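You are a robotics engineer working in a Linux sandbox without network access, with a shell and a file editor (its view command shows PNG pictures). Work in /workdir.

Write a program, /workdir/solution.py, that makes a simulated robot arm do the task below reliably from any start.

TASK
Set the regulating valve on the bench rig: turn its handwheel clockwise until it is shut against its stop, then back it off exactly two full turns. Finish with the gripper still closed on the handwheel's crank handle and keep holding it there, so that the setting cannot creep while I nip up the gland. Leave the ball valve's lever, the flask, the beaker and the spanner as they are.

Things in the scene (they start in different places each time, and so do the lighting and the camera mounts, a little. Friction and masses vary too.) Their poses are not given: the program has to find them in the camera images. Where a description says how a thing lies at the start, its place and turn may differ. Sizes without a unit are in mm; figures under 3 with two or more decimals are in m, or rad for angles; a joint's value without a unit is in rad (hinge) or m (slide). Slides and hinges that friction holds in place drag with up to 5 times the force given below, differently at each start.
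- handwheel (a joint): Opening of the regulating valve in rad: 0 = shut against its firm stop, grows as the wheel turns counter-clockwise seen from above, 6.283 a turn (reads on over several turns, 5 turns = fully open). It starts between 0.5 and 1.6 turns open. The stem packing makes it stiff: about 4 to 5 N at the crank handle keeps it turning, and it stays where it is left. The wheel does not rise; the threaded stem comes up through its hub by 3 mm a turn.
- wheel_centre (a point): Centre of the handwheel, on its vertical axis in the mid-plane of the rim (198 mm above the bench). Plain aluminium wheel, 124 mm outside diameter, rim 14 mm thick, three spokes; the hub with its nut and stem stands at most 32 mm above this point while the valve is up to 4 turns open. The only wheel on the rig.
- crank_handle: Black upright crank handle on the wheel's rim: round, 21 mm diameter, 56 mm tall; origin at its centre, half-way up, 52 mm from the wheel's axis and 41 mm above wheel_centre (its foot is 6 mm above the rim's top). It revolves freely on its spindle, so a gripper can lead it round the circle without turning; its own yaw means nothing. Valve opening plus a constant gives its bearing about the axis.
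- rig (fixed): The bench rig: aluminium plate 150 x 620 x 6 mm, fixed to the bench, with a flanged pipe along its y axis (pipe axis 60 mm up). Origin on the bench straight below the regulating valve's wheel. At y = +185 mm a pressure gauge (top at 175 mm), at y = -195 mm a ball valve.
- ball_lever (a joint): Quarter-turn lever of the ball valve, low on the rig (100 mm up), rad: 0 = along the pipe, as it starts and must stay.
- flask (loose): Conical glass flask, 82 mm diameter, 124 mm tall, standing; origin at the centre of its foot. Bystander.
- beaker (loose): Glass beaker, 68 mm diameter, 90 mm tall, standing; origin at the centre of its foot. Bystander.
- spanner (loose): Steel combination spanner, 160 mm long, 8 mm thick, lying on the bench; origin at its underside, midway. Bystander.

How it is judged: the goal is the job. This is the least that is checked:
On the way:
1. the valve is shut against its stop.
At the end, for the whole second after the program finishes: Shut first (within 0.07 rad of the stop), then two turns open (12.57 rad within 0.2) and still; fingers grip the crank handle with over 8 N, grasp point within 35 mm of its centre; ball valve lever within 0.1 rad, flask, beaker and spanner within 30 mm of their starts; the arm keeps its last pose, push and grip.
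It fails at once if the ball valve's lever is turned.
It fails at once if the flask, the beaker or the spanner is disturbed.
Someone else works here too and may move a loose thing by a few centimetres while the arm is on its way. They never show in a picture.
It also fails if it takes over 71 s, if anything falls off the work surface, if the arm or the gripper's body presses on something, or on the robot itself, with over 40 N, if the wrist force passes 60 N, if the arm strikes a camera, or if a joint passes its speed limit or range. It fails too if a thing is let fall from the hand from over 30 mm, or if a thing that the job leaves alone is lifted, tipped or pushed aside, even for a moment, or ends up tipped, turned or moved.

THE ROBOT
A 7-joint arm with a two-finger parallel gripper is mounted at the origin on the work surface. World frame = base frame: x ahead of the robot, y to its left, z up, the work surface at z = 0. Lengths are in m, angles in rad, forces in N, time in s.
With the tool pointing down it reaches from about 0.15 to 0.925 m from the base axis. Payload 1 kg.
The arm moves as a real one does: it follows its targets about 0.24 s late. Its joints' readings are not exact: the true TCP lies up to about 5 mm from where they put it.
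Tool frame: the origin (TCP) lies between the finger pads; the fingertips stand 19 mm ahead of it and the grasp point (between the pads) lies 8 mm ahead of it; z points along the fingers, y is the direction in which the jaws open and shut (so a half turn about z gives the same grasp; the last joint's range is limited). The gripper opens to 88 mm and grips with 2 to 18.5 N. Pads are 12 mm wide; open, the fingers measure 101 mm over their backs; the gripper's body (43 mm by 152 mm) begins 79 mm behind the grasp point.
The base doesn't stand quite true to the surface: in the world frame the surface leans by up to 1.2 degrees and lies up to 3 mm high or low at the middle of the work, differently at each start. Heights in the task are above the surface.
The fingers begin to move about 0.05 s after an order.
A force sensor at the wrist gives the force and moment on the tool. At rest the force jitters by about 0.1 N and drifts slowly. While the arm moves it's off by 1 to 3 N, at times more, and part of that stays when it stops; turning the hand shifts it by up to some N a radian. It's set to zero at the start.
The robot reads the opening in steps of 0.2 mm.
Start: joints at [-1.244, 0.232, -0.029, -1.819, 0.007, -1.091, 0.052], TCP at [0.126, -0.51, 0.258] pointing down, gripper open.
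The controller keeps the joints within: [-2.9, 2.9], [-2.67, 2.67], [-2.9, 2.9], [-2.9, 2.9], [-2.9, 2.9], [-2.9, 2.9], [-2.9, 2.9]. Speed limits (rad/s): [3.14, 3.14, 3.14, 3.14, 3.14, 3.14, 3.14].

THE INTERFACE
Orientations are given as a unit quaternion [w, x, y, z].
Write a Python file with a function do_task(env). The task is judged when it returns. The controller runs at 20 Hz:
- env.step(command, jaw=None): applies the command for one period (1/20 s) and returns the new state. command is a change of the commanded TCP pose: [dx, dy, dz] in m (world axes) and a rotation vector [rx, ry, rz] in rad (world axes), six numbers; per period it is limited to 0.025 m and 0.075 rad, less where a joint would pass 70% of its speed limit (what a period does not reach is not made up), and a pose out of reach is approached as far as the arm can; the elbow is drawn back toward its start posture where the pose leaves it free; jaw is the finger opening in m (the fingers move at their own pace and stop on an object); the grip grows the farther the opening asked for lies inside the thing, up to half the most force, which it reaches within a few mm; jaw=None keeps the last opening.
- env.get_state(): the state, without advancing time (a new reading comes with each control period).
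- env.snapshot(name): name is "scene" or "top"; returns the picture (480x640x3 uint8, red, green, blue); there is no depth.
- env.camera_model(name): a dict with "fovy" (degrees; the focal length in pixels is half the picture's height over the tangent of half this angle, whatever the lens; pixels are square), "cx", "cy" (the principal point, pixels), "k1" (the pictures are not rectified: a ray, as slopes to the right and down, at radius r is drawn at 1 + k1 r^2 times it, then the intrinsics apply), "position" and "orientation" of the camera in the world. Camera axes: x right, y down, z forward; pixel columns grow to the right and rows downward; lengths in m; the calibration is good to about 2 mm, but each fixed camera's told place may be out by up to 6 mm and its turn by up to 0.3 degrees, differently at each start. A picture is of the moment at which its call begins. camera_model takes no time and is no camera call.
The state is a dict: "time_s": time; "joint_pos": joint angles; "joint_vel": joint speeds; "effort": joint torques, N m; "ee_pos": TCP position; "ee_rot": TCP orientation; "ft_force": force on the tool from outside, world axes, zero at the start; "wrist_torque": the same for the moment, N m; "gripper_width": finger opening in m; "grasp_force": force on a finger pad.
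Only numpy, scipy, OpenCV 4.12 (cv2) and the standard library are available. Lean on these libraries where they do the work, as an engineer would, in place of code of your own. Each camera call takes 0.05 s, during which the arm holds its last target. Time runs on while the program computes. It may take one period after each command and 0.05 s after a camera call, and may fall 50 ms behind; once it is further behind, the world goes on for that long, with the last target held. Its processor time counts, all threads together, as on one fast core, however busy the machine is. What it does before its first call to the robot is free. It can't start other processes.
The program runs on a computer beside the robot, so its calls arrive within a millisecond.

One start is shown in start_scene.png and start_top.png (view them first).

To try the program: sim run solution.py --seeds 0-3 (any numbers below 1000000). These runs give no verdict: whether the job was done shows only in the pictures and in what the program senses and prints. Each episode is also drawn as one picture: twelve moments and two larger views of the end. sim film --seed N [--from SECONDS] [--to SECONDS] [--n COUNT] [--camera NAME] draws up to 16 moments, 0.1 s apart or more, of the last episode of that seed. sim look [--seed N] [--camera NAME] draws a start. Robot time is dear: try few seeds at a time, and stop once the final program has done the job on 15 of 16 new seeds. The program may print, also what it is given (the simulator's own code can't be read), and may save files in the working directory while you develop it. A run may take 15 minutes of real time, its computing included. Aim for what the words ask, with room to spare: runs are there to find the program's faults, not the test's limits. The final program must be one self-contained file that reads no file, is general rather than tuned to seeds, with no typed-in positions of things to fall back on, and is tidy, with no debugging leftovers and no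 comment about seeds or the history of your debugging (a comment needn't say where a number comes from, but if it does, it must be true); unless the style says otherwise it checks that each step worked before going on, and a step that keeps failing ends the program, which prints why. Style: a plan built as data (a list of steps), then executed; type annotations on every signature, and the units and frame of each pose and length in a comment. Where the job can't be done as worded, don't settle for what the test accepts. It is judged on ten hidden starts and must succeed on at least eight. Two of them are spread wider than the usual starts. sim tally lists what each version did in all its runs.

View /workdir/start_scene.png

View /workdir/start_top.png

```bash
cd /workdir; ls -la; sim --help; sim run --help; sim look --help; sim film --help; python3 -V; nproc
```

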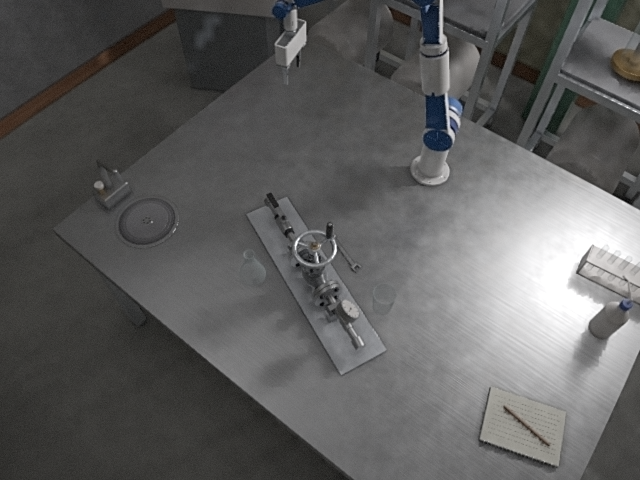

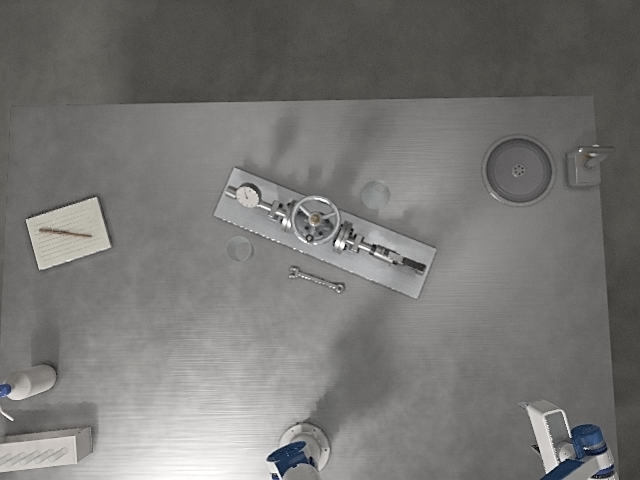

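```text
total 792
drwxr-xr-x  3 agent agent   4096 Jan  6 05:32 .
drwxr-xr-x 23 root  root    4096 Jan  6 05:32 ..
drwxr-xr-x  2 agent agent   4096 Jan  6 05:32 pics
-rw-r--r--  1 agent agent 416467 Jan  1  1970 start_scene.png
-rw-r--r--  1 agent agent 380596 Jan  1  1970 start_top.png
usage: sim [-h] {run,look,film,tally} ...

positional arguments:
  {run,look,film,tally}

options:
  -h, --help            show this help message and exit
usage: sim run [-h] [--seeds SEEDS] [--film] program

positional arguments:
  program

options:
  -h, --help     show this help message and exit
  --seeds SEEDS
  --film
usage: sim look [-h] [--seed SEED] [--camera CAMERA]

options:
  -h, --help       show this help message and exit
  --seed SEED
  --camera CAMERA
usage: sim film [-h] [--seed SEED] [--from START] [--to STOP] [--n N]
                [--camera CAMERA]

options:
  -h, --help       show this help message and exit
  --seed SEED
  --from START
  --to STOP
  --n N
  --camera CAMERA
Python 3.13.15
4
```

```bash
cd /workdir; mkdir -p data; cat > cap.py <<'E'
import numpy as np, pickle, os, time
def do_task(env):
    d={'state':env.get_state()}
    for n in ('scene','top'):
        d[n]=[env.snapshot(n) for _ in range(3)]
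        d[n+'_m']=env.camera_model(n)
    k=len(os.listdir('data'))
    pickle.dump(d,open(f'data/{time.time():.3f}_{os.getpid()}.pkl','wb'))
    print(d['state'],d['scene_m'],d['top_m'])
E
time sim run cap.py --seeds 0-3; ls data pics; sim look --seed 5; sim tally
```

```text
seed 0: ran (1.6 s)
  peaks (forces smoothed over 0.04 s; joint_speed as a share of its limit): {'wrist_N': 0.01, 'joint_speed': 0.0}
  printed:
    {'time_s': 0.0, 'joint_pos': array([-1.24449765,  0.23214922, -0.02862939, -1.82031935,  0.00759521,
           -1.09105351,  0.05210361]), 'joint_vel': array([-2.68514947e-03, -9.97493700e-04, -2.07903640e-03, -4.42472738e-05,
            1.47590460e-03,  3.65831238e-03,  3.13722912e-04]), 'effort': array([ -0.07342296, -10.65665851,  -0.35243613,   5.89635204,
            -0.22609722,   0.04510297,   0.0199618 ]), 'ee_pos': array([ 0.12616706, -0.50911771,  0.2567857 ]), 'ee_rot': array([-5.84085005e-04,  7.87539025e-01, -6.16264103e-01, -7.05710633e-04]), 'ft_force': array([0., 0., 0.]), 'wrist_torque': array([-0.00159974, -0.00103477, -0.00240626]), 'grasp_force': 0.0, 'gripper_width': 0.088064} {'fovy': 49.04187292041177, 'cx': 319.4183908337189, 'cy': 236.35548938294394, 'k1': -0.08635968310129605, 'position': array([1.18014755, 0.38907197, 1.44566628]), 'orientation': array([-0.13249707,  0.43706492,  0.85650435, -0.240456  ])} {'fovy': 54.80906625642462, 'cx': 326.0532937917447, 'cy': 244.75527430692068, 'k1': -0.0034179078578716795, 'position': array([ 0.42903314, -0.08987921,  1.29394646]), 'orientation': array([ 0.03471031, -0.70364775,  0.70912515, -0.02857549])}
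seed 1: ran (1.6 s)
  peaks (forces smoothed over 0.04 s; joint_speed as a share of its limit): {'wrist_N': 0.01, 'joint_speed': 0.0}
  printed:
    {'time_s': 0.0, 'joint_pos': array([-1.24451409,  0.23215733, -0.02865416, -1.82032098,  0.0075795 ,
           -1.09103697,  0.05209918]), 'joint_vel': array([-0.00215012, -0.00011365,  0.00304913,  0.0016504 ,  0.00171745,
            0.00250623,  0.00099958]), 'effort': array([  0.15095644, -10.74644443,  -0.22593482,   5.89715754,
            -0.18970899,   0.04397779,   0.01962147]), 'ee_pos': array([ 0.1261437 , -0.50912633,  0.2567819 ]), 'ee_rot': array([-5.73956494e-04,  7.87530133e-01, -6.16275472e-01, -7.08549196e-04]), 'ft_force': array([0., 0., 0.]), 'wrist_torque': array([ 0.00237452, -0.0054328 ,  0.00160735]), 'grasp_force': 0.0, 'gripper_width': 0.088064} {'fovy': 49.04187292041177, 'cx': 319.4183908337189, 'cy': 236.35548938294394, 'k1': -0.08635968310129605, 'position': array([1.2055083 , 0.38524997, 1.38793583]), 'orientation': array([-0.13979467,  0.44972056,  0.84663377, -0.24783085])} {'fovy': 54.80906625642462, 'cx': 326.0532937917447, 'cy': 244.75527430692068, 'k1': -0.0034179078578716795, 'position': array([ 0.4328373 , -0.06346171,  1.31401594]), 'orientation': array([ 0.02947602, -0.69933011,  0.71359437, -0.02918262])}
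seed 2: ran (1.6 s)
  peaks (forces smoothed over 0.04 s; joint_speed as a share of its limit): {'wrist_N': 0.01, 'joint_speed': 0.0}
  printed:
    {'time_s': 0.0, 'joint_pos': array([-1.24448824,  0.23215003, -0.02862583, -1.82032019,  0.00759709,
           -1.09104779,  0.05210044]), 'joint_vel': array([ 0.00160517,  0.00094406,  0.00152059, -0.00145599,  0.00154045,
            0.00058652,  0.00054194]), 'effort': array([-1.24732465e-01, -1.06304053e+01, -4.01635915e-01,  5.90152428e+00,
           -2.24200855e-01,  4.85186600e-02, -3.44857111e-03]), 'ee_pos': array([ 0.12617442, -0.50911724,  0.25678479]), 'ee_rot': array([-5.83922893e-04,  7.87543702e-01, -6.16258129e-01, -7.03347234e-04]), 'ft_force': array([0., 0., 0.]), 'wrist_torque': array([ 0.00059802,  0.00311989, -0.00169921]), 'grasp_force': 0.0, 'gripper_width': 0.088064} {'fovy': 49.04187292041177, 'cx': 319.4183908337189, 'cy': 236.35548938294394, 'k1': -0.08635968310129605, 'position': array([1.19391517, 0.3914766 , 1.4320916 ]), 'orientation': array([-0.12665163,  0.4440567 ,  0.85228277, -0.24573785])} {'fovy': 54.80906625642462, 'cx': 326.0532937917447, 'cy': 244.75527430692068, 'k1': -0.0034179078578716795, 'position': array([ 0.417874  , -0.06622649,  1.31696049]), 'orientation': array([-0.0306996 ,  0.71155559, -0.70088036,  0.03889591])}
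seed 3: ran (1.6 s)
  peaks (forces smoothed over 0.04 s; joint_speed as a share of its limit): {'wrist_N': 0.01, 'joint_speed': 0.0}
  printed:
    {'time_s': 0.0, 'joint_pos': array([-1.2444809 ,  0.23216228, -0.02860875, -1.82031693,  0.007612  ,
           -1.09103493,  0.0521014 ]), 'joint_vel': array([ 0.00039298,  0.00151446, -0.00064463, -0.00144244, -0.00029039,
           -0.0012349 , -0.00027772]), 'effort': array([ -0.21566221, -10.84857337,  -0.49433833,   5.83342654,
            -0.23441482,   0.04549046,   0.02420283]), 'ee_pos': array([ 0.12619175, -0.50911911,  0.25677882]), 'ee_rot': array([-5.89705076e-04,  7.87548670e-01, -6.16251783e-01, -6.97002478e-04]), 'ft_force': array([0., 0., 0.]), 'wrist_torque': array([-0.00158035, -0.00219697, -0.00335955]), 'grasp_force': 0.0, 'gripper_width': 0.088064} {'fovy': 49.04187292041177, 'cx': 319.4183908337189, 'cy': 236.35548938294394, 'k1': -0.08635968310129605, 'position': array([1.16973708, 0.38760838, 1.43850486]), 'orientation': array([-0.11979923,  0.44645408,  0.85303206, -0.24220487])} {'fovy': 54.80906625642462, 'cx': 326.0532937917447, 'cy': 244.75527430692068, 'k1': -0.0034179078578716795, 'position': array([ 0.4094043 , -0.07232437,  1.31431668]), 'orientation': array([-0.03517931,  0.71453906, -0.69827416,  0.02468903])}
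4 run
data:
1799213559.977_865.pkl
1799213560.010_867.pkl
1799213560.182_868.pkl
1799213560.402_866.pkl

pics:
picture: /workdir/pics/look_1.png
version 1, cap.py: 4 runs, on seeds 0-3; peak wrist force 0 N, highest fall 0 mm, largest shift of a thing to be left alone 0 mm
The program as it stands hasn't run.

real	0m6.663s
user	0m0.033s
sys	0m0.000s
```

```bash
cd /workdir; sed -i '/print(/d' cap.py; sim run cap.py --seeds 4-19 | tail -3; cat > view.py <<'E'
import numpy as np, pickle, glob, cv2
from scipy.spatial.transform import Rotation as R
def proj(m,P):
    q=m['orientation'];Rm=R.from_quat([*q[1:],q[0]]).as_matrix()
    c=(np.asarray(P)-m['position'])@Rm; s=c[...,:2]/c[...,2:]
    s=s*(1+m['k1']*(s**2).sum(-1,keepdims=True))
    return s*240/np.tan(np.radians(m['fovy'])/2)+[m['cx'],m['cy']]
D=[pickle.load(open(f,'rb')) for f in sorted(glob.glob('data/*.pkl'))]
if __name__=='__main__':
  for n in('top','scene'):
    T=[]
    for d in D:
        im=np.mean(d[n],0).astype(np.uint8);u,v=proj(d[n+'_m'],[.52,0,.2]).astype(int)
        T.append(cv2.resize(im[v-100:v+100,u-120:u+120],None,fx=1.6,fy=1.6,interpolation=cv2.INTER_CUBIC))
    cv2.imwrite(f'pics/m_{n}.png',np.vstack([np.hstack(T[i:i+5]) for i in range(0,20,5)])[...,::-1])
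E
python3 view.py
```

View /workdir/pics/m_top.png

View /workdir/pics/m_scene.png

```text
seed 19: ran (1.6 s)
  peaks (forces smoothed over 0.04 s; joint_speed as a share of its limit): {'wrist_N': 0.01, 'joint_speed': 0.0}
16 run
```

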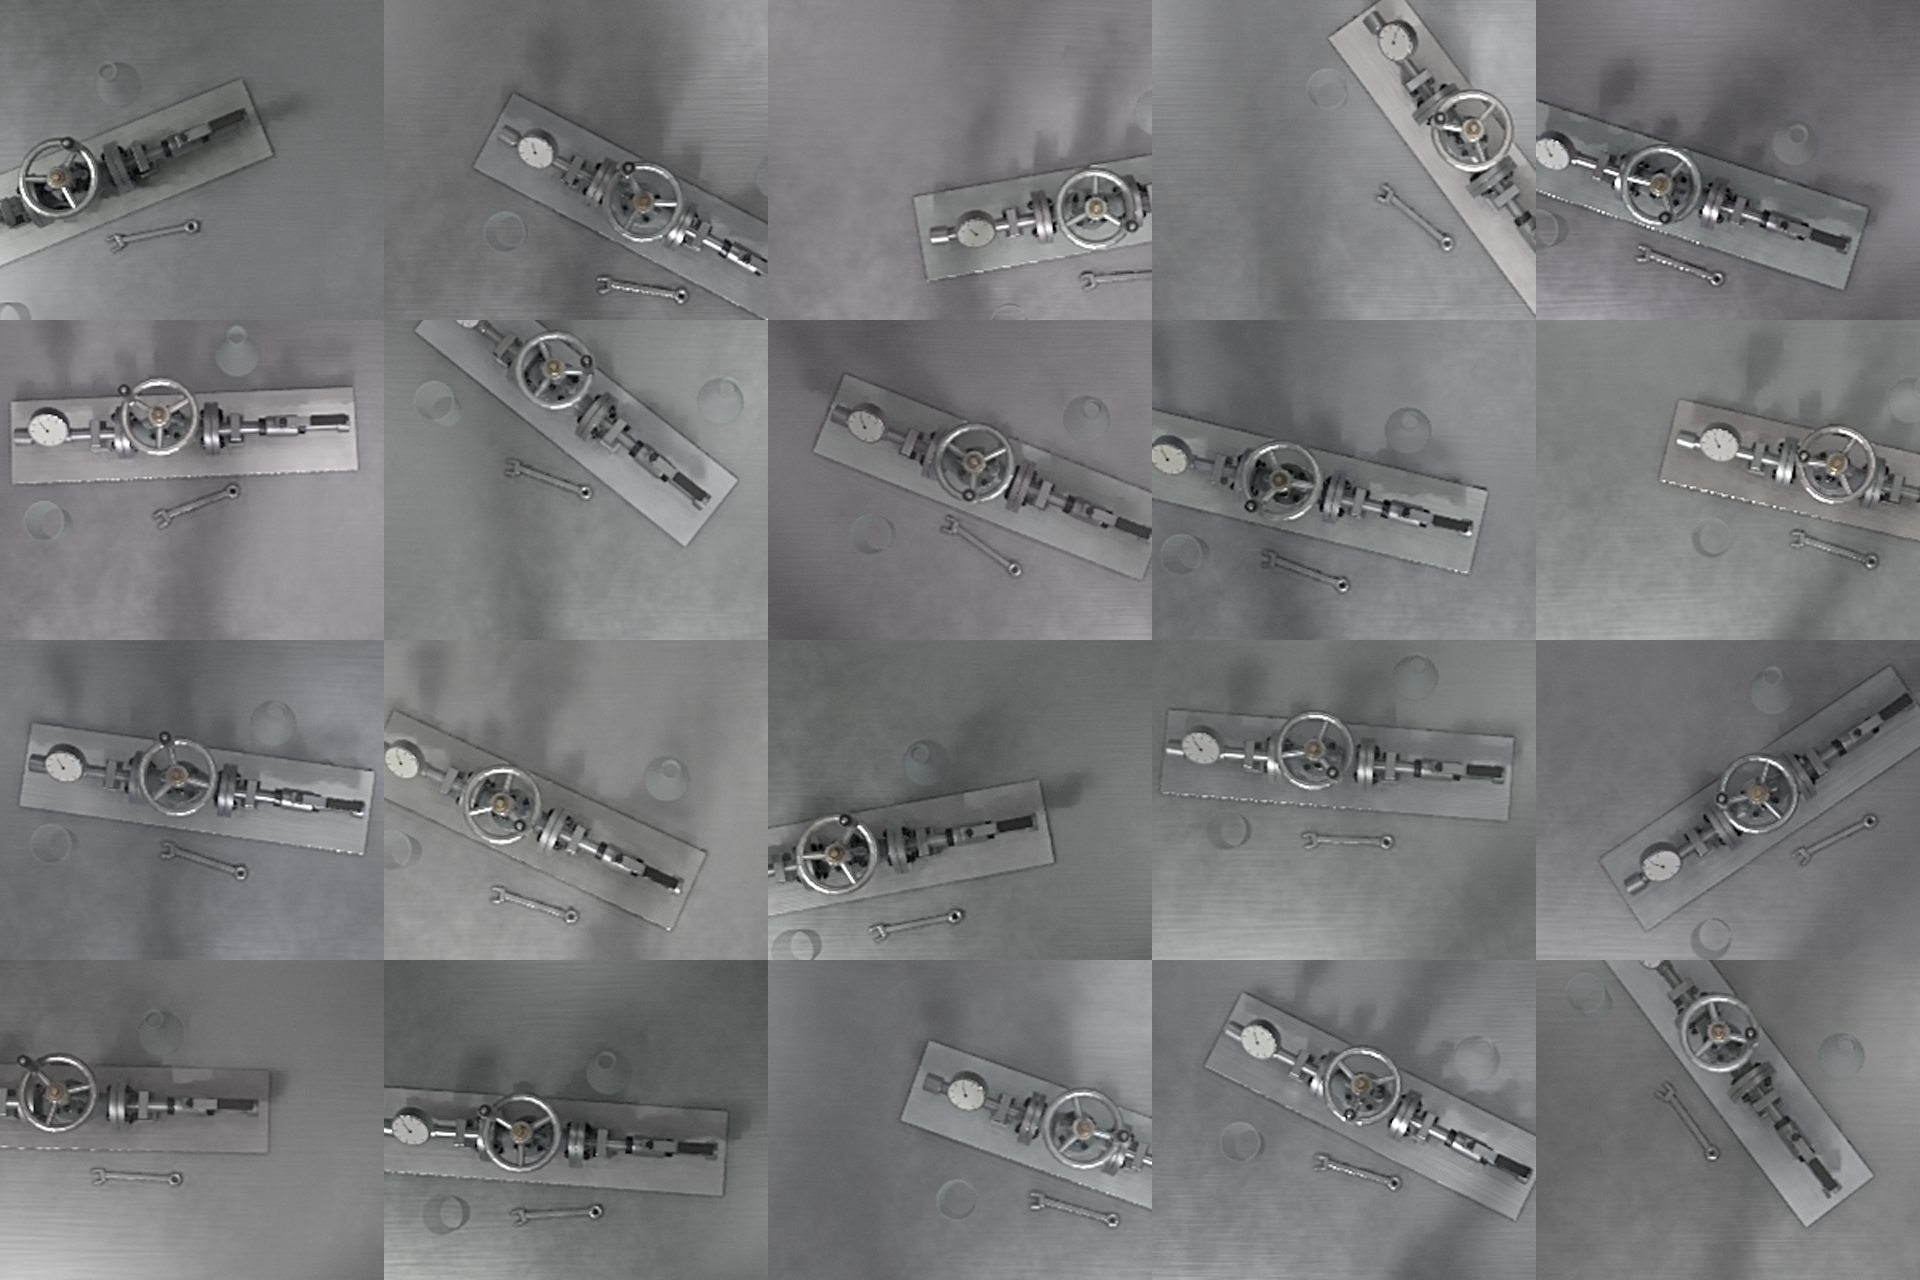

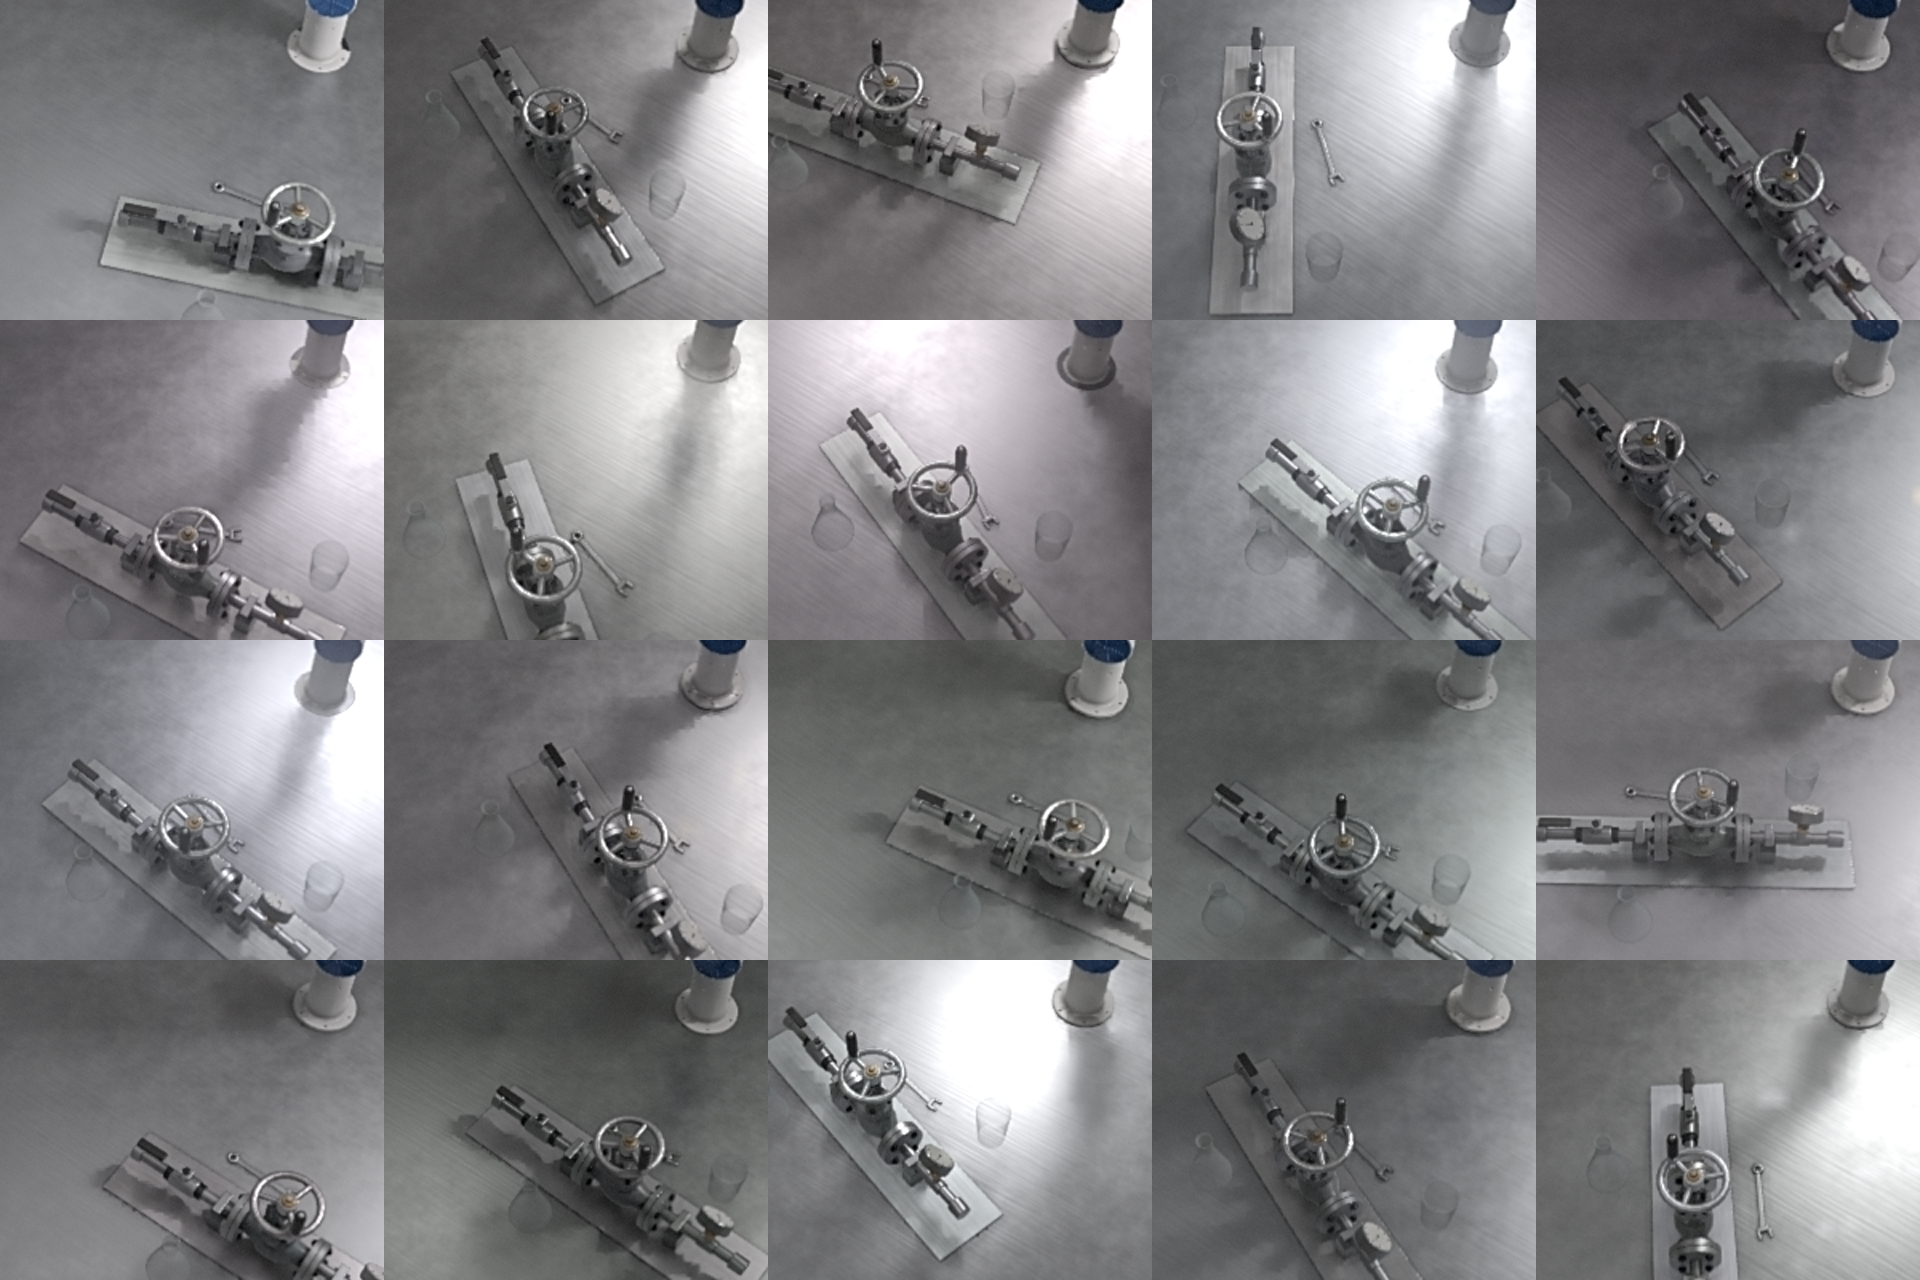

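```bash
cd /workdir; cat > p1.py <<'E'
from view import *
import time
def plan(d,n,xs,ys,z):
    X,Y=np.meshgrid(xs,ys,indexing='ij');uv=proj(d[n+'_m'],np.stack([X,Y,np.full_like(X,z)],-1)).astype(np.float32)
    return cv2.remap(np.mean(d[n],0).astype(np.float32),uv[...,0],uv[...,1],cv2.INTER_CUBIC,borderMode=cv2.BORDER_REPLICATE)
S=.002
xs=np.arange(.15,.95,S);ys=np.arange(-.55,.55,S)
def ringscore(g):
    L=np.log(g+8);L=cv2.GaussianBlur(L,(0,0),1.0)
    acc=np.zeros_like(L);pad=40;Lp=cv2.copyMakeBorder(L,pad,pad,pad,pad,cv2.BORDER_REPLICATE)
    def sh(r,a):
        i,j=int(round(r*np.cos(a)/S))+pad,int(round(r*np.sin(a)/S))+pad
        return Lp[i:i+L.shape[0],j:j+L.shape[1]]
    for a in np.arange(48)*np.pi/24:
        m=sh(.055,a);acc+=np.clip(np.minimum(m-sh(.044,a),m-sh(.066,a)),-.15,.15)
    return acc/48/.15
T=[]
for d in D:
    row=[];cs=[]
    for n in('top','scene'):
        t=time.time();g=plan(d,n,xs,ys,.198).mean(2);s=ringscore(g);i,j=np.unravel_index(s.argmax(),s.shape);s2=s.copy();s2[max(i-10,0):i+10,max(0,j-10):j+10]=-1
        print(n,f'{xs[i]:.3f} {ys[j]:.3f} {s.max():.2f} next {s2.max():.2f} t{time.time()-t:.2f}',end=' | ')
        o=np.arange(-.1,.1,.0008);row.append(plan(d,n,xs[i]+o,ys[j]+o,.198))
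    print();T.append(np.hstack(row))
cv2.imwrite('pics/r.png',np.clip(np.vstack([np.hstack(T[i:i+4]) for i in range(0,20,4)])[...,::-1]*1.2,0,255))
E
python3 p1.py
```

View /workdir/pics/r.png

```text
top 0.380 0.188 nan next nan t0.06 | scene 0.506 0.198 0.81 next 0.20 t0.06 | 
top 0.394 -0.138 nan next nan t0.06 | scene 0.454 -0.092 0.55 next 0.12 t0.06 | 
top 0.344 -0.130 nan next nan t0.06 | scene 0.454 -0.198 0.64 next 0.15 t0.06 | 
top 0.422 -0.212 nan next nan t0.06 | scene 0.544 -0.194 0.69 next 0.08 t0.06 | 
top 0.362 0.000 nan next nan t0.06 | scene 0.480 0.098 0.86 next 0.37 t0.06 | 
top 0.514 -0.056 nan next nan t0.06 | scene 0.612 0.054 0.76 next 0.09 t0.06 | 
top 0.690 0.040 0.79 next 0.16 t0.06 | scene 0.676 0.040 0.30 next 0.09 t0.06 | 
top 0.548 -0.020 0.56 next 0.25 t0.06 | scene 0.620 0.176 0.14 next 0.08 t0.06 | 
top 0.400 -0.010 nan next nan t0.06 | scene 0.826 -0.480 0.09 next 0.07 t0.06 | 
top 0.454 -0.114 nan next nan t0.06 | scene 0.534 -0.158 0.90 next 0.31 t0.06 | 
top 0.446 -0.080 nan next nan t0.06 | scene 0.822 -0.470 0.11 next 0.11 t0.06 | 
top 0.384 0.016 nan next nan t0.06 | scene 0.538 0.214 nan next nan t0.06 | 
top 0.276 -0.008 nan next nan t0.06 | scene 0.446 0.182 0.84 next 0.24 t0.06 | 
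top 0.596 0.046 0.71 next 0.13 t0.06 | scene 0.590 0.044 0.61 next 0.29 t0.06 | 
top 0.398 -0.032 nan next nan t0.06 | scene 0.534 -0.042 0.58 next 0.36 t0.06 | 
top 0.558 0.212 0.65 next 0.11 t0.06 | scene 0.556 0.210 0.40 next 0.28 t0.06 | 
top 0.398 -0.026 nan next nan t0.06 | scene 0.508 0.100 0.76 next 0.33 t0.06 | 
top 0.512 -0.182 0.55 next 0.10 t0.06 | scene 0.532 -0.056 nan next nan t0.06 | 
top 0.436 -0.110 nan next nan t0.06 | scene 0.574 -0.020 0.79 next 0.26 t0.06 | 
top 0.654 0.014 0.69 next 0.12 t0.06 | scene 0.640 0.012 0.60 next 0.09 t0.06 | 
/workdir/p1.py:9: RuntimeWarning: invalid value encountered in log
  L=np.log(g+8);L=cv2.GaussianBlur(L,(0,0),1.0)
[ WARN:0@3.201] global loadsave.cpp:1063 imwrite_ Unsupported depth image for selected encoder is fallbacked to CV_8U.
```

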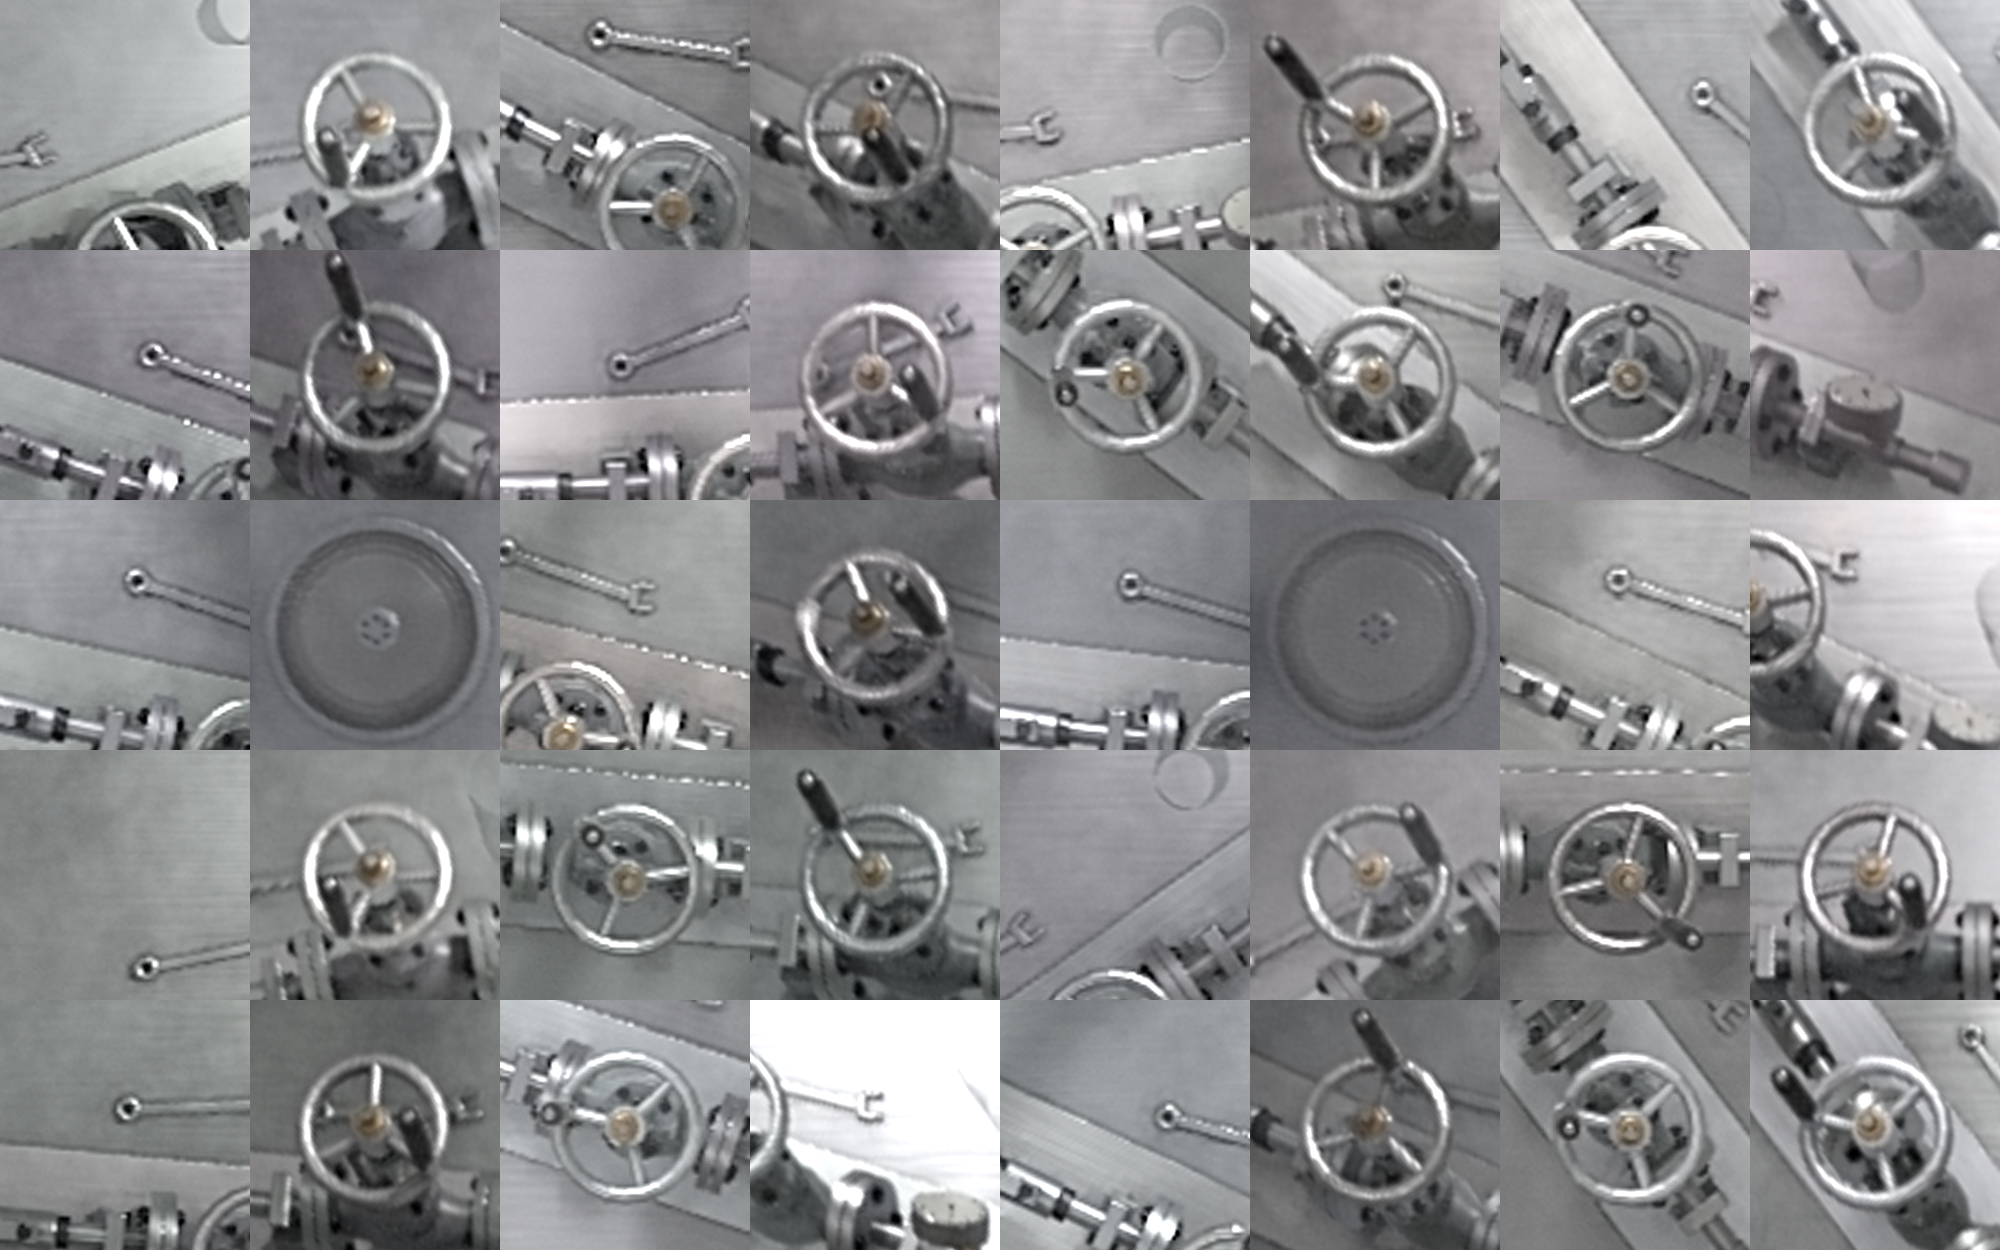

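```bash
cd /workdir; cat > vis.py <<'E'
from __future__ import annotations

from dataclasses import dataclass
from typing import Any, Callable

import cv2
import numpy as np
from scipy.spatial.transform import Rotation

Array = np.ndarray

# The valve (m).
WHEEL_Z = 0.198         # mid-plane of the rim above the bench
RIM_RADIUS = 0.055      # wheel axis to the middle of the rim's section
CRANK_RADIUS = 0.052    # wheel axis to the handle's axis
HANDLE_Z = 0.239        # handle centre above the bench
HANDLE_WIDTH = 0.021
HANDLE_HEIGHT = 0.056
HUB_Z = 0.214           # brass nut above the bench, roughly


class StepFailed(Exception):
    """A step of the plan did not do its job; the message says why."""


def heading(angle: float | Array) -> Array:
    """Horizontal unit vector(s), world frame, at `angle` (rad) from +x about +z."""
    return np.stack([np.cos(angle), np.sin(angle), np.zeros_like(angle)], axis=-1)


def rotation_of(quat: Array) -> Rotation:
    """Rotation for a [w, x, y, z] quaternion."""
    return Rotation.from_quat(np.roll(quat, -1))


# ---------------------------------------------------------------- vision

class View:
    """A picture that can be looked up at world points."""

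    def __init__(self, frames: list[Array], model: dict[str, Any]) -> None:
        rgb = np.mean(frames, axis=0, dtype=np.float32)
        self.model = model
        self.focal = rgb.shape[0] / 2 / np.tan(np.radians(model["fovy"]) / 2)  # pixels
        self.axes = rotation_of(model["orientation"]).as_matrix()              # camera to world
        self.light = np.log(rgb.mean(axis=2) + 8.0)
        self.brass = (rgb[..., 0] - rgb[..., 2]) / (rgb[..., 0] + rgb[..., 2] + 30.0)

    def sample(self, layer: Array, points: Array) -> Array:
        """Values of `layer` at an (n, m, 3) array of points (m, world frame)."""
        local = (points - self.model["position"]) @ self.axes
        slope = local[..., :2] / local[..., 2:]
        slope *= 1.0 + self.model["k1"] * np.sum(slope ** 2, axis=-1, keepdims=True)
        pixels = slope * self.focal + (self.model["cx"], self.model["cy"])
        return cv2.remap(layer, pixels.astype(np.float32), None, cv2.INTER_LINEAR,
                         borderMode=cv2.BORDER_REPLICATE)

    def wheel_scores(self, grid: Array, pitch: float) -> Array:
        """How much each point of a level grid (m, world frame; `pitch` in m) looks like the
        wheel's centre: a ring brighter than both its sides, round a brass hub."""
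        light = cv2.GaussianBlur(self.sample(self.light, grid), (0, 0), 0.002 / pitch)
        pad = int(0.07 / pitch)
        padded = np.pad(light, pad, mode="edge")
        rows, cols = light.shape

        def shifted(offset: Array) -> Array:
            i, j = np.rint(offset[:2] / pitch).astype(int) + pad
            return padded[i:i + rows, j:j + cols]

        rays = heading(np.linspace(0, 2 * np.pi, 48, endpoint=False))
        ring = np.zeros_like(light)
        for ray in rays:
            sides = np.maximum(shifted((RIM_RADIUS - 0.011) * ray), shifted((RIM_RADIUS + 0.011) * ray))
            ring += np.clip((shifted(RIM_RADIUS * ray) - sides) / 0.15, -1, 1)
        brass = self.sample(self.brass, grid + (0, 0, HUB_Z - WHEEL_Z))
        hub = (cv2.GaussianBlur(brass, (0, 0), 0.005 / pitch)
               - cv2.GaussianBlur(brass, (0, 0), 0.02 / pitch))
        return ring / len(rays) + 0.6 * np.clip(hub / 0.1, -1, 1)

    def spoke_scores(self, centre: Array, bearings: Array) -> Array:
        """Contrast of three bright spokes, one of them at each bearing (rad, world frame)
        about `centre` (m, world frame)."""
        score = np.zeros(len(bearings))
        for turn in (0.0, 2 * np.pi / 3, 4 * np.pi / 3):
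            line = centre + heading(bearings + turn)[:, None] * np.linspace(0.02, 0.044, 9)[:, None]
            aside = 0.007 * heading(bearings + turn + np.pi / 2)[:, None]
            middle = self.sample(self.light, line)
            for sign in (-1, 1):
                score += np.tanh((middle - self.sample(self.light, line + sign * aside)) / 0.4).mean(axis=1)
        return score / 6

    def handle_scores(self, centre: Array, bearings: Array) -> Array:
        """How dark the handle's outline would be against the rim, for each bearing (rad,
        world frame) about `centre` (m, world frame)."""
        around = heading(np.linspace(0, 2 * np.pi, 12, endpoint=False)) * 0.35 * HANDLE_WIDTH
        rises = HANDLE_Z - WHEEL_Z + np.linspace(-0.35, 0.35, 7) * HANDLE_HEIGHT
        body = np.concatenate([around + (0, 0, rise) for rise in rises])
        inside = self.sample(self.light, centre + CRANK_RADIUS * heading(bearings)[:, None] + body)
        darkness = -np.percentile(inside, 70, axis=1)
        return darkness - np.median(darkness)


def level_grid(middle: Array, half_x: float, half_y: float, pitch: float) -> Array:
    """Level grid of points round `middle` (all in m, world frame); rows run along x."""
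    x, y = np.meshgrid(np.arange(-half_x, half_x, pitch), np.arange(-half_y, half_y, pitch), indexing="ij")
    return middle + np.stack([x, y, np.zeros_like(x)], axis=-1)


def find_wheel(top: View, scene: View) -> tuple[Array, float]:
    """The wheel's centre (m, world frame) and the handle's bearing about it (rad from +x)."""
    pitch = 0.003
    grid = level_grid(np.array([0.5, 0.0, WHEEL_Z]), 0.45, 0.65, pitch)  # the bench in front of the arm
    slack = np.ones((15, 15), np.uint8)  # the cameras may disagree by a couple of centimetres
    both = top.wheel_scores(grid, pitch) + cv2.dilate(scene.wheel_scores(grid, pitch), slack)
    rough = grid[np.unravel_index(both.argmax(), both.shape)]

    # Each view keeps its own centre, so that its calibration error drops out of the bearing.
    pitch = 0.001
    grid = level_grid(rough, 0.1, 0.1, pitch)
    near = np.linalg.norm(grid - rough, axis=-1) < 0.03
    bearings = np.radians(np.arange(360.0))
    centres, evidence = [], np.zeros(len(bearings))
    for view in (top, scene):
        scores = np.where(near, cv2.GaussianBlur(view.wheel_scores(grid, pitch), (0, 0), 1.0), -np.inf)
        centres.append(grid[np.unravel_index(scores.argmax(), scores.shape)])
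        evidence += view.spoke_scores(centres[-1], bearings) + view.handle_scores(centres[-1], bearings)
        DBG.append((scores.max(),centres[-1],view.spoke_scores(centres[-1], bearings),view.handle_scores(centres[-1], bearings)))
    DBG.append((both,evidence))
    return centres[0], float(bearings[evidence.argmax()])
DBG=[]
E
cat > p2.py <<'E'
from view import *
import vis,time
from vis import *
T=[]
for d in D:
    vis.DBG.clear();t=time.process_time()
    V=[View(d[n],d[n+'_m']) for n in('top','scene')];c,b=find_wheel(*V);t=time.process_time()-t
    a,s,(both,ev)=vis.DBG;k=ev.argmax();far=np.abs((np.arange(360)-k+180)%360-180)>25
    i,j=np.unravel_index(both.argmax(),both.shape);b2=both.copy();b2[i-10:i+10,j-10:j+10]=-1
    w=lambda x:(x.argmax()-k+60)%120-60
    w2=lambda x:(x.argmax()-k+180)%360-180
    print(f'{t:.2f}s both {both.max():.2f}/{b2.max():.2f} sc {a[0]:.2f} {s[0]:.2f}',c[:2].round(3),((s[1]-c)[:2]*1e3).round(),k,f'ev {ev.max():.2f}/{ev[far].max():.2f} spokes',w(a[2]),w(s[2]),'handle',w2(a[3]),w2(s[3]))
    row=[]
    for n,cc in(('top',a[1]),('scene',s[1])):
        im=np.mean(d[n],0).astype(np.uint8);m=d[n+'_m'];u,v=proj(m,cc).astype(int)
        im=cv2.resize(im[v-42:v+38,u-40:u+40],None,fx=3,fy=3,interpolation=cv2.INTER_CUBIC)
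        f=lambda P:tuple(((proj(m,P)-[u-40,v-42]+.5)*3-.5).round().astype(int))
        for q in np.arange(0,6.28,.3):cv2.circle(im,f(cc+.055*heading(q)),1,(0,255,0),-1)
        h=cc+.052*heading(b);cv2.line(im,f(h+[0,0,.013]),f(h+[0,0,.069]),(255,0,0),2);row.append(im)
    T.append(np.hstack(row))
T=T[-20:]
cv2.imwrite('pics/r.png',np.vstack([np.hstack(T[i:i+4]) for i in range(0,20,4)])[...,::-1])
E
python3 p2.py
```

View /workdir/pics/r.png

```text
0.14s both 2.03/1.02 sc 0.86 1.22 [0.499 0.206] [ 8. -7.] 329 ev 1.97/1.23 spokes 1 2 handle -73 -1
0.11s both 2.00/0.76 sc 1.01 0.97 [ 0.46  -0.099] [-6.  8.] 26 ev 2.18/0.72 spokes 0 -60 handle -1 -2
0.11s both 2.02/0.52 sc 0.97 1.04 [ 0.452 -0.202] [4. 5.] 242 ev 2.71/1.61 spokes -2 -2 handle 1 2
0.12s both 1.75/0.54 sc 0.79 0.94 [ 0.563 -0.19 ] [-18.  -2.] 77 ev 2.19/1.37 spokes 4 4 handle -3 -3
0.12s both 2.50/0.58 sc 1.13 1.33 [0.484 0.104] [-2. -6.] 198 ev 2.38/1.26 spokes -1 -1 handle 63 0
0.11s both 2.26/0.31 sc 1.22 1.05 [0.619 0.052] [-3.  2.] 60 ev 2.25/1.36 spokes 1 1 handle -1 0
0.11s both 1.98/0.39 sc 1.29 0.64 [0.689 0.039] [-9.  4.] 269 ev 2.06/1.49 spokes -2 -1 handle 1 4
0.11s both 0.98/0.22 sc 0.88 0.10 [ 0.547 -0.02 ] [ 4. -5.] 173 ev 1.41/1.11 spokes 2 6 handle -75 -167
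0.11s both 1.10/0.46 sc 1.14 -0.08 [0.517 0.094] [ 2. 12.] 138 ev 0.98/0.78 spokes 3 33 handle -1 -115
0.11s both 2.43/0.89 sc 1.11 1.34 [ 0.542 -0.162] [-7.  5.] 80 ev 2.41/1.35 spokes 4 0 handle -1 -1
0.12s both 1.70/0.44 sc 1.27 0.38 [0.557 0.024] [-2.  5.] 15 ev 2.17/1.02 spokes 1 5 handle 1 -1
0.11s both 1.79/0.52 sc 1.18 0.60 [0.516 0.115] [ 3. -2.] 226 ev 2.36/1.55 spokes -3 -2 handle 7 0
0.10s both 2.23/0.77 sc 1.02 1.25 [0.44  0.186] [ 7. -4.] 333 ev 2.56/1.38 spokes 0 0 handle 4 3
0.11s both 2.22/0.29 sc 1.15 1.05 [0.597 0.046] [-5. -1.] 219 ev 2.31/1.35 spokes -1 -2 handle 13 3
0.11s both 2.21/0.36 sc 1.27 0.94 [ 0.532 -0.043] [3. 1.] 103 ev 2.30/1.30 spokes 1 2 handle -1 -5
0.11s both 1.81/0.33 sc 1.02 0.77 [0.558 0.211] [ 0. -1.] 42 ev 2.49/1.27 spokes 3 1 handle -159 -50
0.11s both 2.41/1.08 sc 1.08 1.28 [0.505 0.088] [ 6. 12.] 55 ev 2.50/1.35 spokes 4 1 handle -1 -4
0.12s both 1.51/0.22 sc 1.01 0.43 [ 0.512 -0.182] [10. -7.] 256 ev 3.25/1.74 spokes -1 -1 handle 2 0
0.11s both 2.39/0.43 sc 1.21 1.17 [ 0.575 -0.024] [1. 4.] 166 ev 1.75/1.07 spokes 3 -1 handle -3 1
0.12s both 2.14/0.84 sc 1.14 0.98 [0.655 0.015] [-11.  -3.] 257 ev 2.86/1.76 spokes -2 -1 handle 1 2
```

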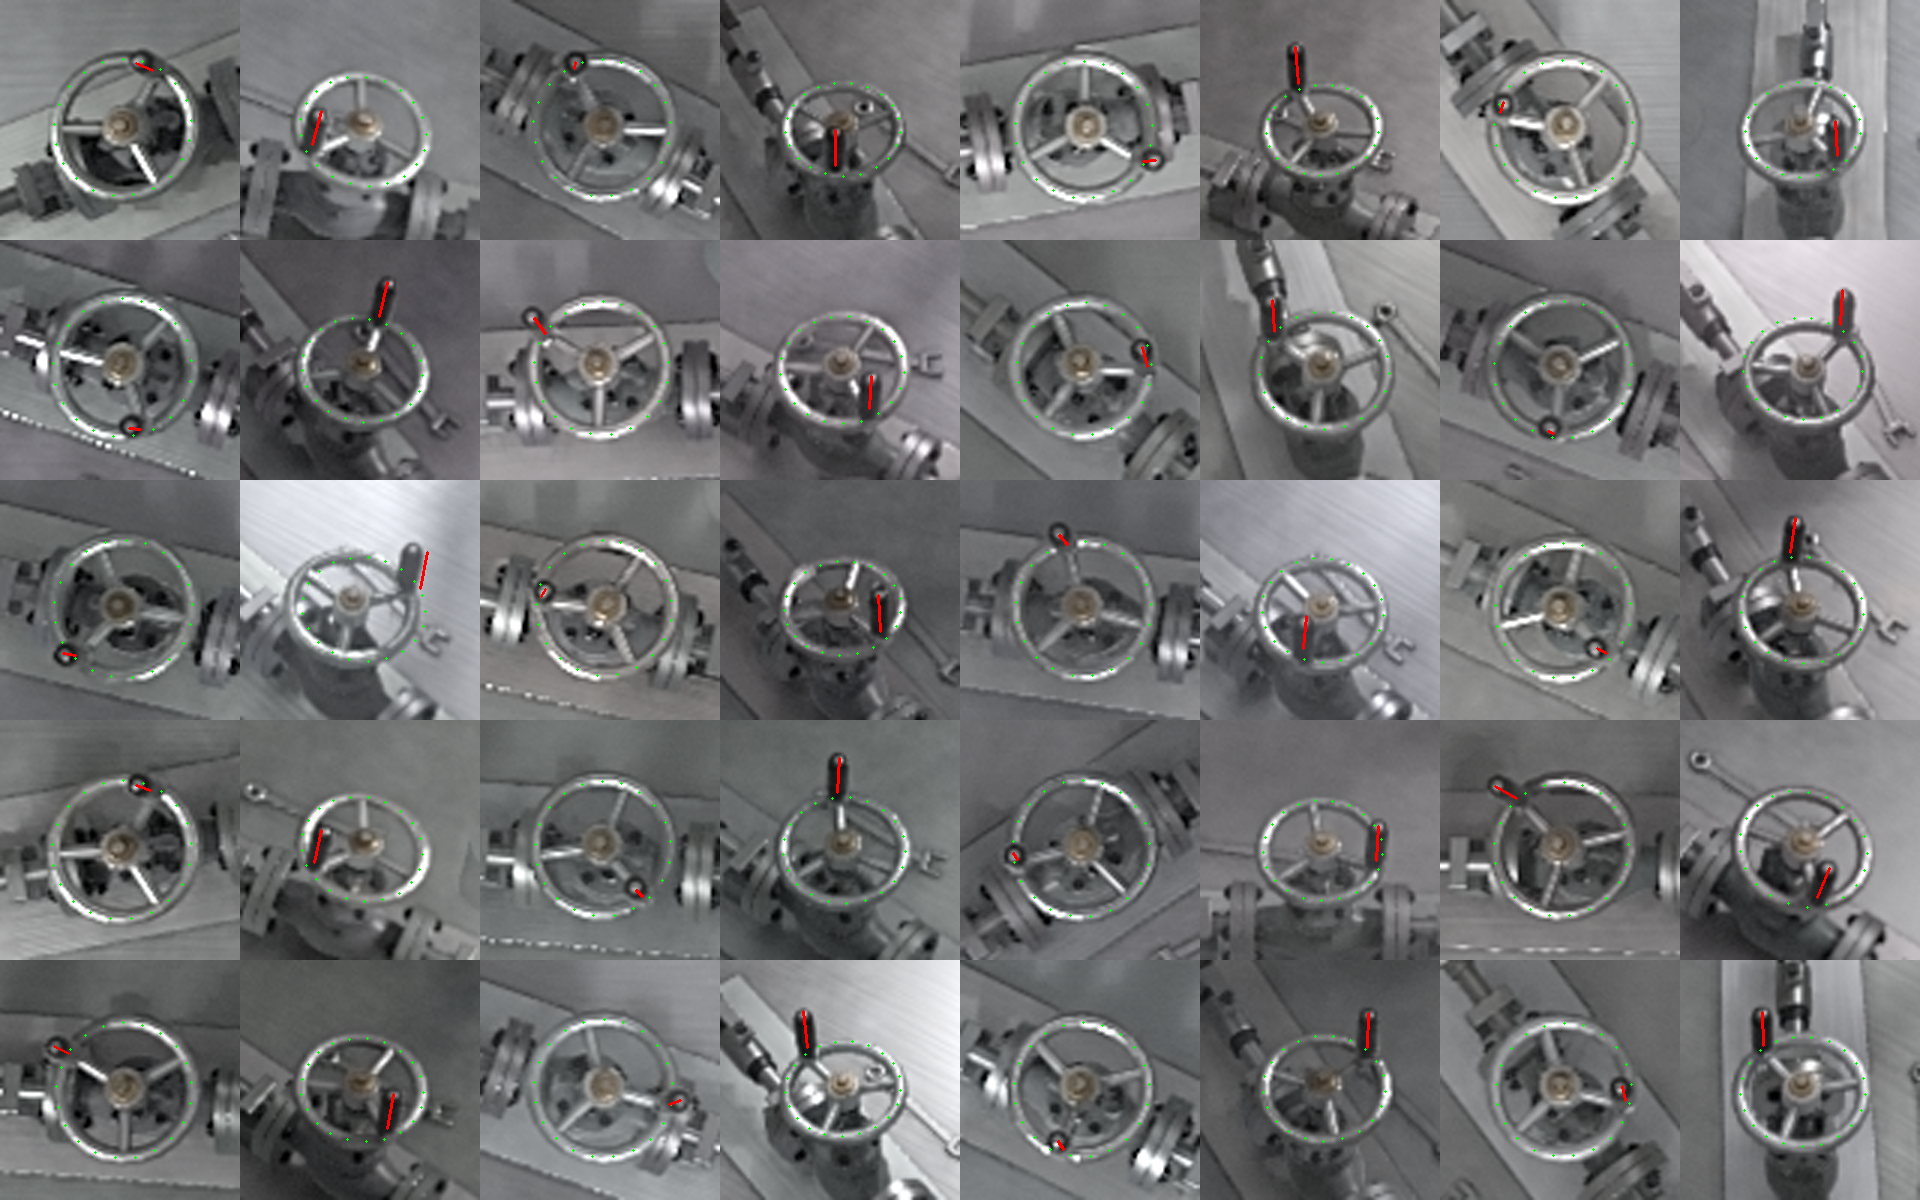

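```bash
cd /workdir; mkdir -p logs; (cat vis.py; cat <<'E'
import pickle,time
def do_task(env):
    V=[View([env.snapshot(n) for _ in range(2)],env.camera_model(n)) for n in('top','scene')]
    c,b=find_wheel(*V);print(c,b)
    s=env.get_state();L=[]
    st={'p':s['ee_pos'].copy(),'s':s}
    X=rotation_of(s['ee_rot']).as_matrix()[:,0];st['yaw']=np.arctan2(X[1],X[0])
    def step(p,yaw,jaw=None,tag=''):
        st['s']=env.step([*(p-st['p']),0,0,yaw-st['yaw']],jaw);st['p']=p.copy();st['yaw']=yaw
        L.append(dict(st['s'],cmd=p.copy(),yaw=yaw,tag=tag));return st['s']
    def move(p,yaw,T,jaw=None,tag='',w=10):
        p0,y0=st['p'],st['yaw']
        for u in np.linspace(0,1,int(T*20)+1)[1:]:
            k=u*u*(3-2*u);step(p0+k*(p-p0),y0+k*(yaw-y0),jaw,tag)
        for _ in range(w):step(p,yaw,jaw,tag)
    try:
        h=c+.052*heading(b);h[2]=.198+.05+.008
        yaw=(b-1.0)%np.pi+1.0-np.pi*0   # tool x radial
        az=np.arctan2(c[1],c[0]);yaw=az+(b-az+.3)%np.pi-.3
        move(st['p']+[0,0,.08],st['yaw'],.6,w=0)
        move(h+[0,0,.07],yaw,4.5,.06,'go')
        move(h,yaw,1.2,.06,'down')
        for k,yy in enumerate((yaw,yaw-np.pi/2,yaw)):
            move(st['p'],yy,1.7 if k else .1,.05,'rot')
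            f0=np.mean([l['ft_force'] for l in L[-3:]],0);ax=heading(yy+np.pi/2)
            for i in range(50):
                f=(st['s']['ft_force']-f0)@ax
                step(st['p']+ax*np.clip(f*.0001,-.001,.001),yy,max(.05-i*.001,.01),'close')
            print(k,((st['p']-h)*1e3).round(1),st['s']['gripper_width'],st['s']['grasp_force'],st['s']['ft_force']-f0)
            if k<2:move(st['p'],yy,.1,.05,'open',w=6)
        c=st['p']-.052*heading(b);a=b;off=yaw-b
        for i in range(1000):
            if st['yaw']<az-2.3:
                move(st['p'],st['yaw']+np.pi,3.3,None,'spin');off+=np.pi
            f=st['s']['ft_force']-f0;aa=a+.1
            fr=f@heading(aa);ft=f@heading(aa+np.pi/2)
            c=c+heading(aa)*np.clip(fr*.00003,-.0003,.0003)
            a-=.025*min(1,i/10)
            step(c+.052*heading(a),a+off,None,'turn');L[-1].update(a=a,c=c,fr=fr,ft=ft)
            if ft>32 or st['s']['gripper_width']<.015 or st['s']['time_s']>62 or np.linalg.norm(f)>38:break
        print('end',a-b,ft,st['s']['gripper_width'])
        for i in range(30):
            a+=.02
            step(c+.052*heading(a),a+off,None,'back')
    finally:
        pickle.dump(L,open(f'logs/x_{V[0].model["position"][0]:.4f}.pkl','wb'))
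E
) > x1.py; sim run x1.py --seeds 0-1; ls logs; python3 -c "import matplotlib"
```

```text
seed 0: ran (49.53 s, 0.08 s of it while the program computed)
  peaks (forces smoothed over 0.04 s; joint_speed as a share of its limit): {'wrist_N': 18.92, 'joint_speed': 0.43}
  printed:
    [ 0.563 -0.19   0.198] 1.3439035240356338
    0 [-1.4  0.3  0. ] 0.020812 9.251024123223033 [-3.82984582  0.74294456  2.00597093]
    1 [-2.4 -4.1  0. ] 0.020812 9.245005932079948 [0.1434198  0.41241748 0.04272801]
    2 [-3.9 -3.8  0. ] 0.020812 9.248561753192917 [ 3.59486706 -1.90167367 -2.67750335]
    end -8.987500000000042 17.159222704733406 0.013244
seed 1: ran (40.23 s, 0.08 s of it while the program computed)
  peaks (forces smoothed over 0.04 s; joint_speed as a share of its limit): {'wrist_N': 26.26, 'joint_speed': 0.43}
  printed:
    [0.499 0.206 0.198] 5.742133239061344
    0 [-1.2 -2.   0. ] 0.017544 8.067837978367027 [ 3.99708797  2.52166361 -4.15555151]
    1 [ 6.7 -6.8  0. ] 0.020812 9.263005137909204 [-4.46786283 -3.06326223  2.53802933]
    2 [ 8.2 -4.2  0. ] 0.020812 9.252564177140812 [-5.06450028  1.29984187  2.9495495 ]
    end -6.237500000000013 2.314839949159549 0.012212
seed 0 drawn, picture: /workdir/pics/film_22_0.png
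seed 1 drawn, picture: /workdir/pics/film_22_1.png
2 run
x_0.4290.pkl
x_0.4328.pkl
Traceback (most recent call last):
  File "<string>", line 1, in <module>
    import matplotlib
ModuleNotFoundError: No module named 'matplotlib'
```

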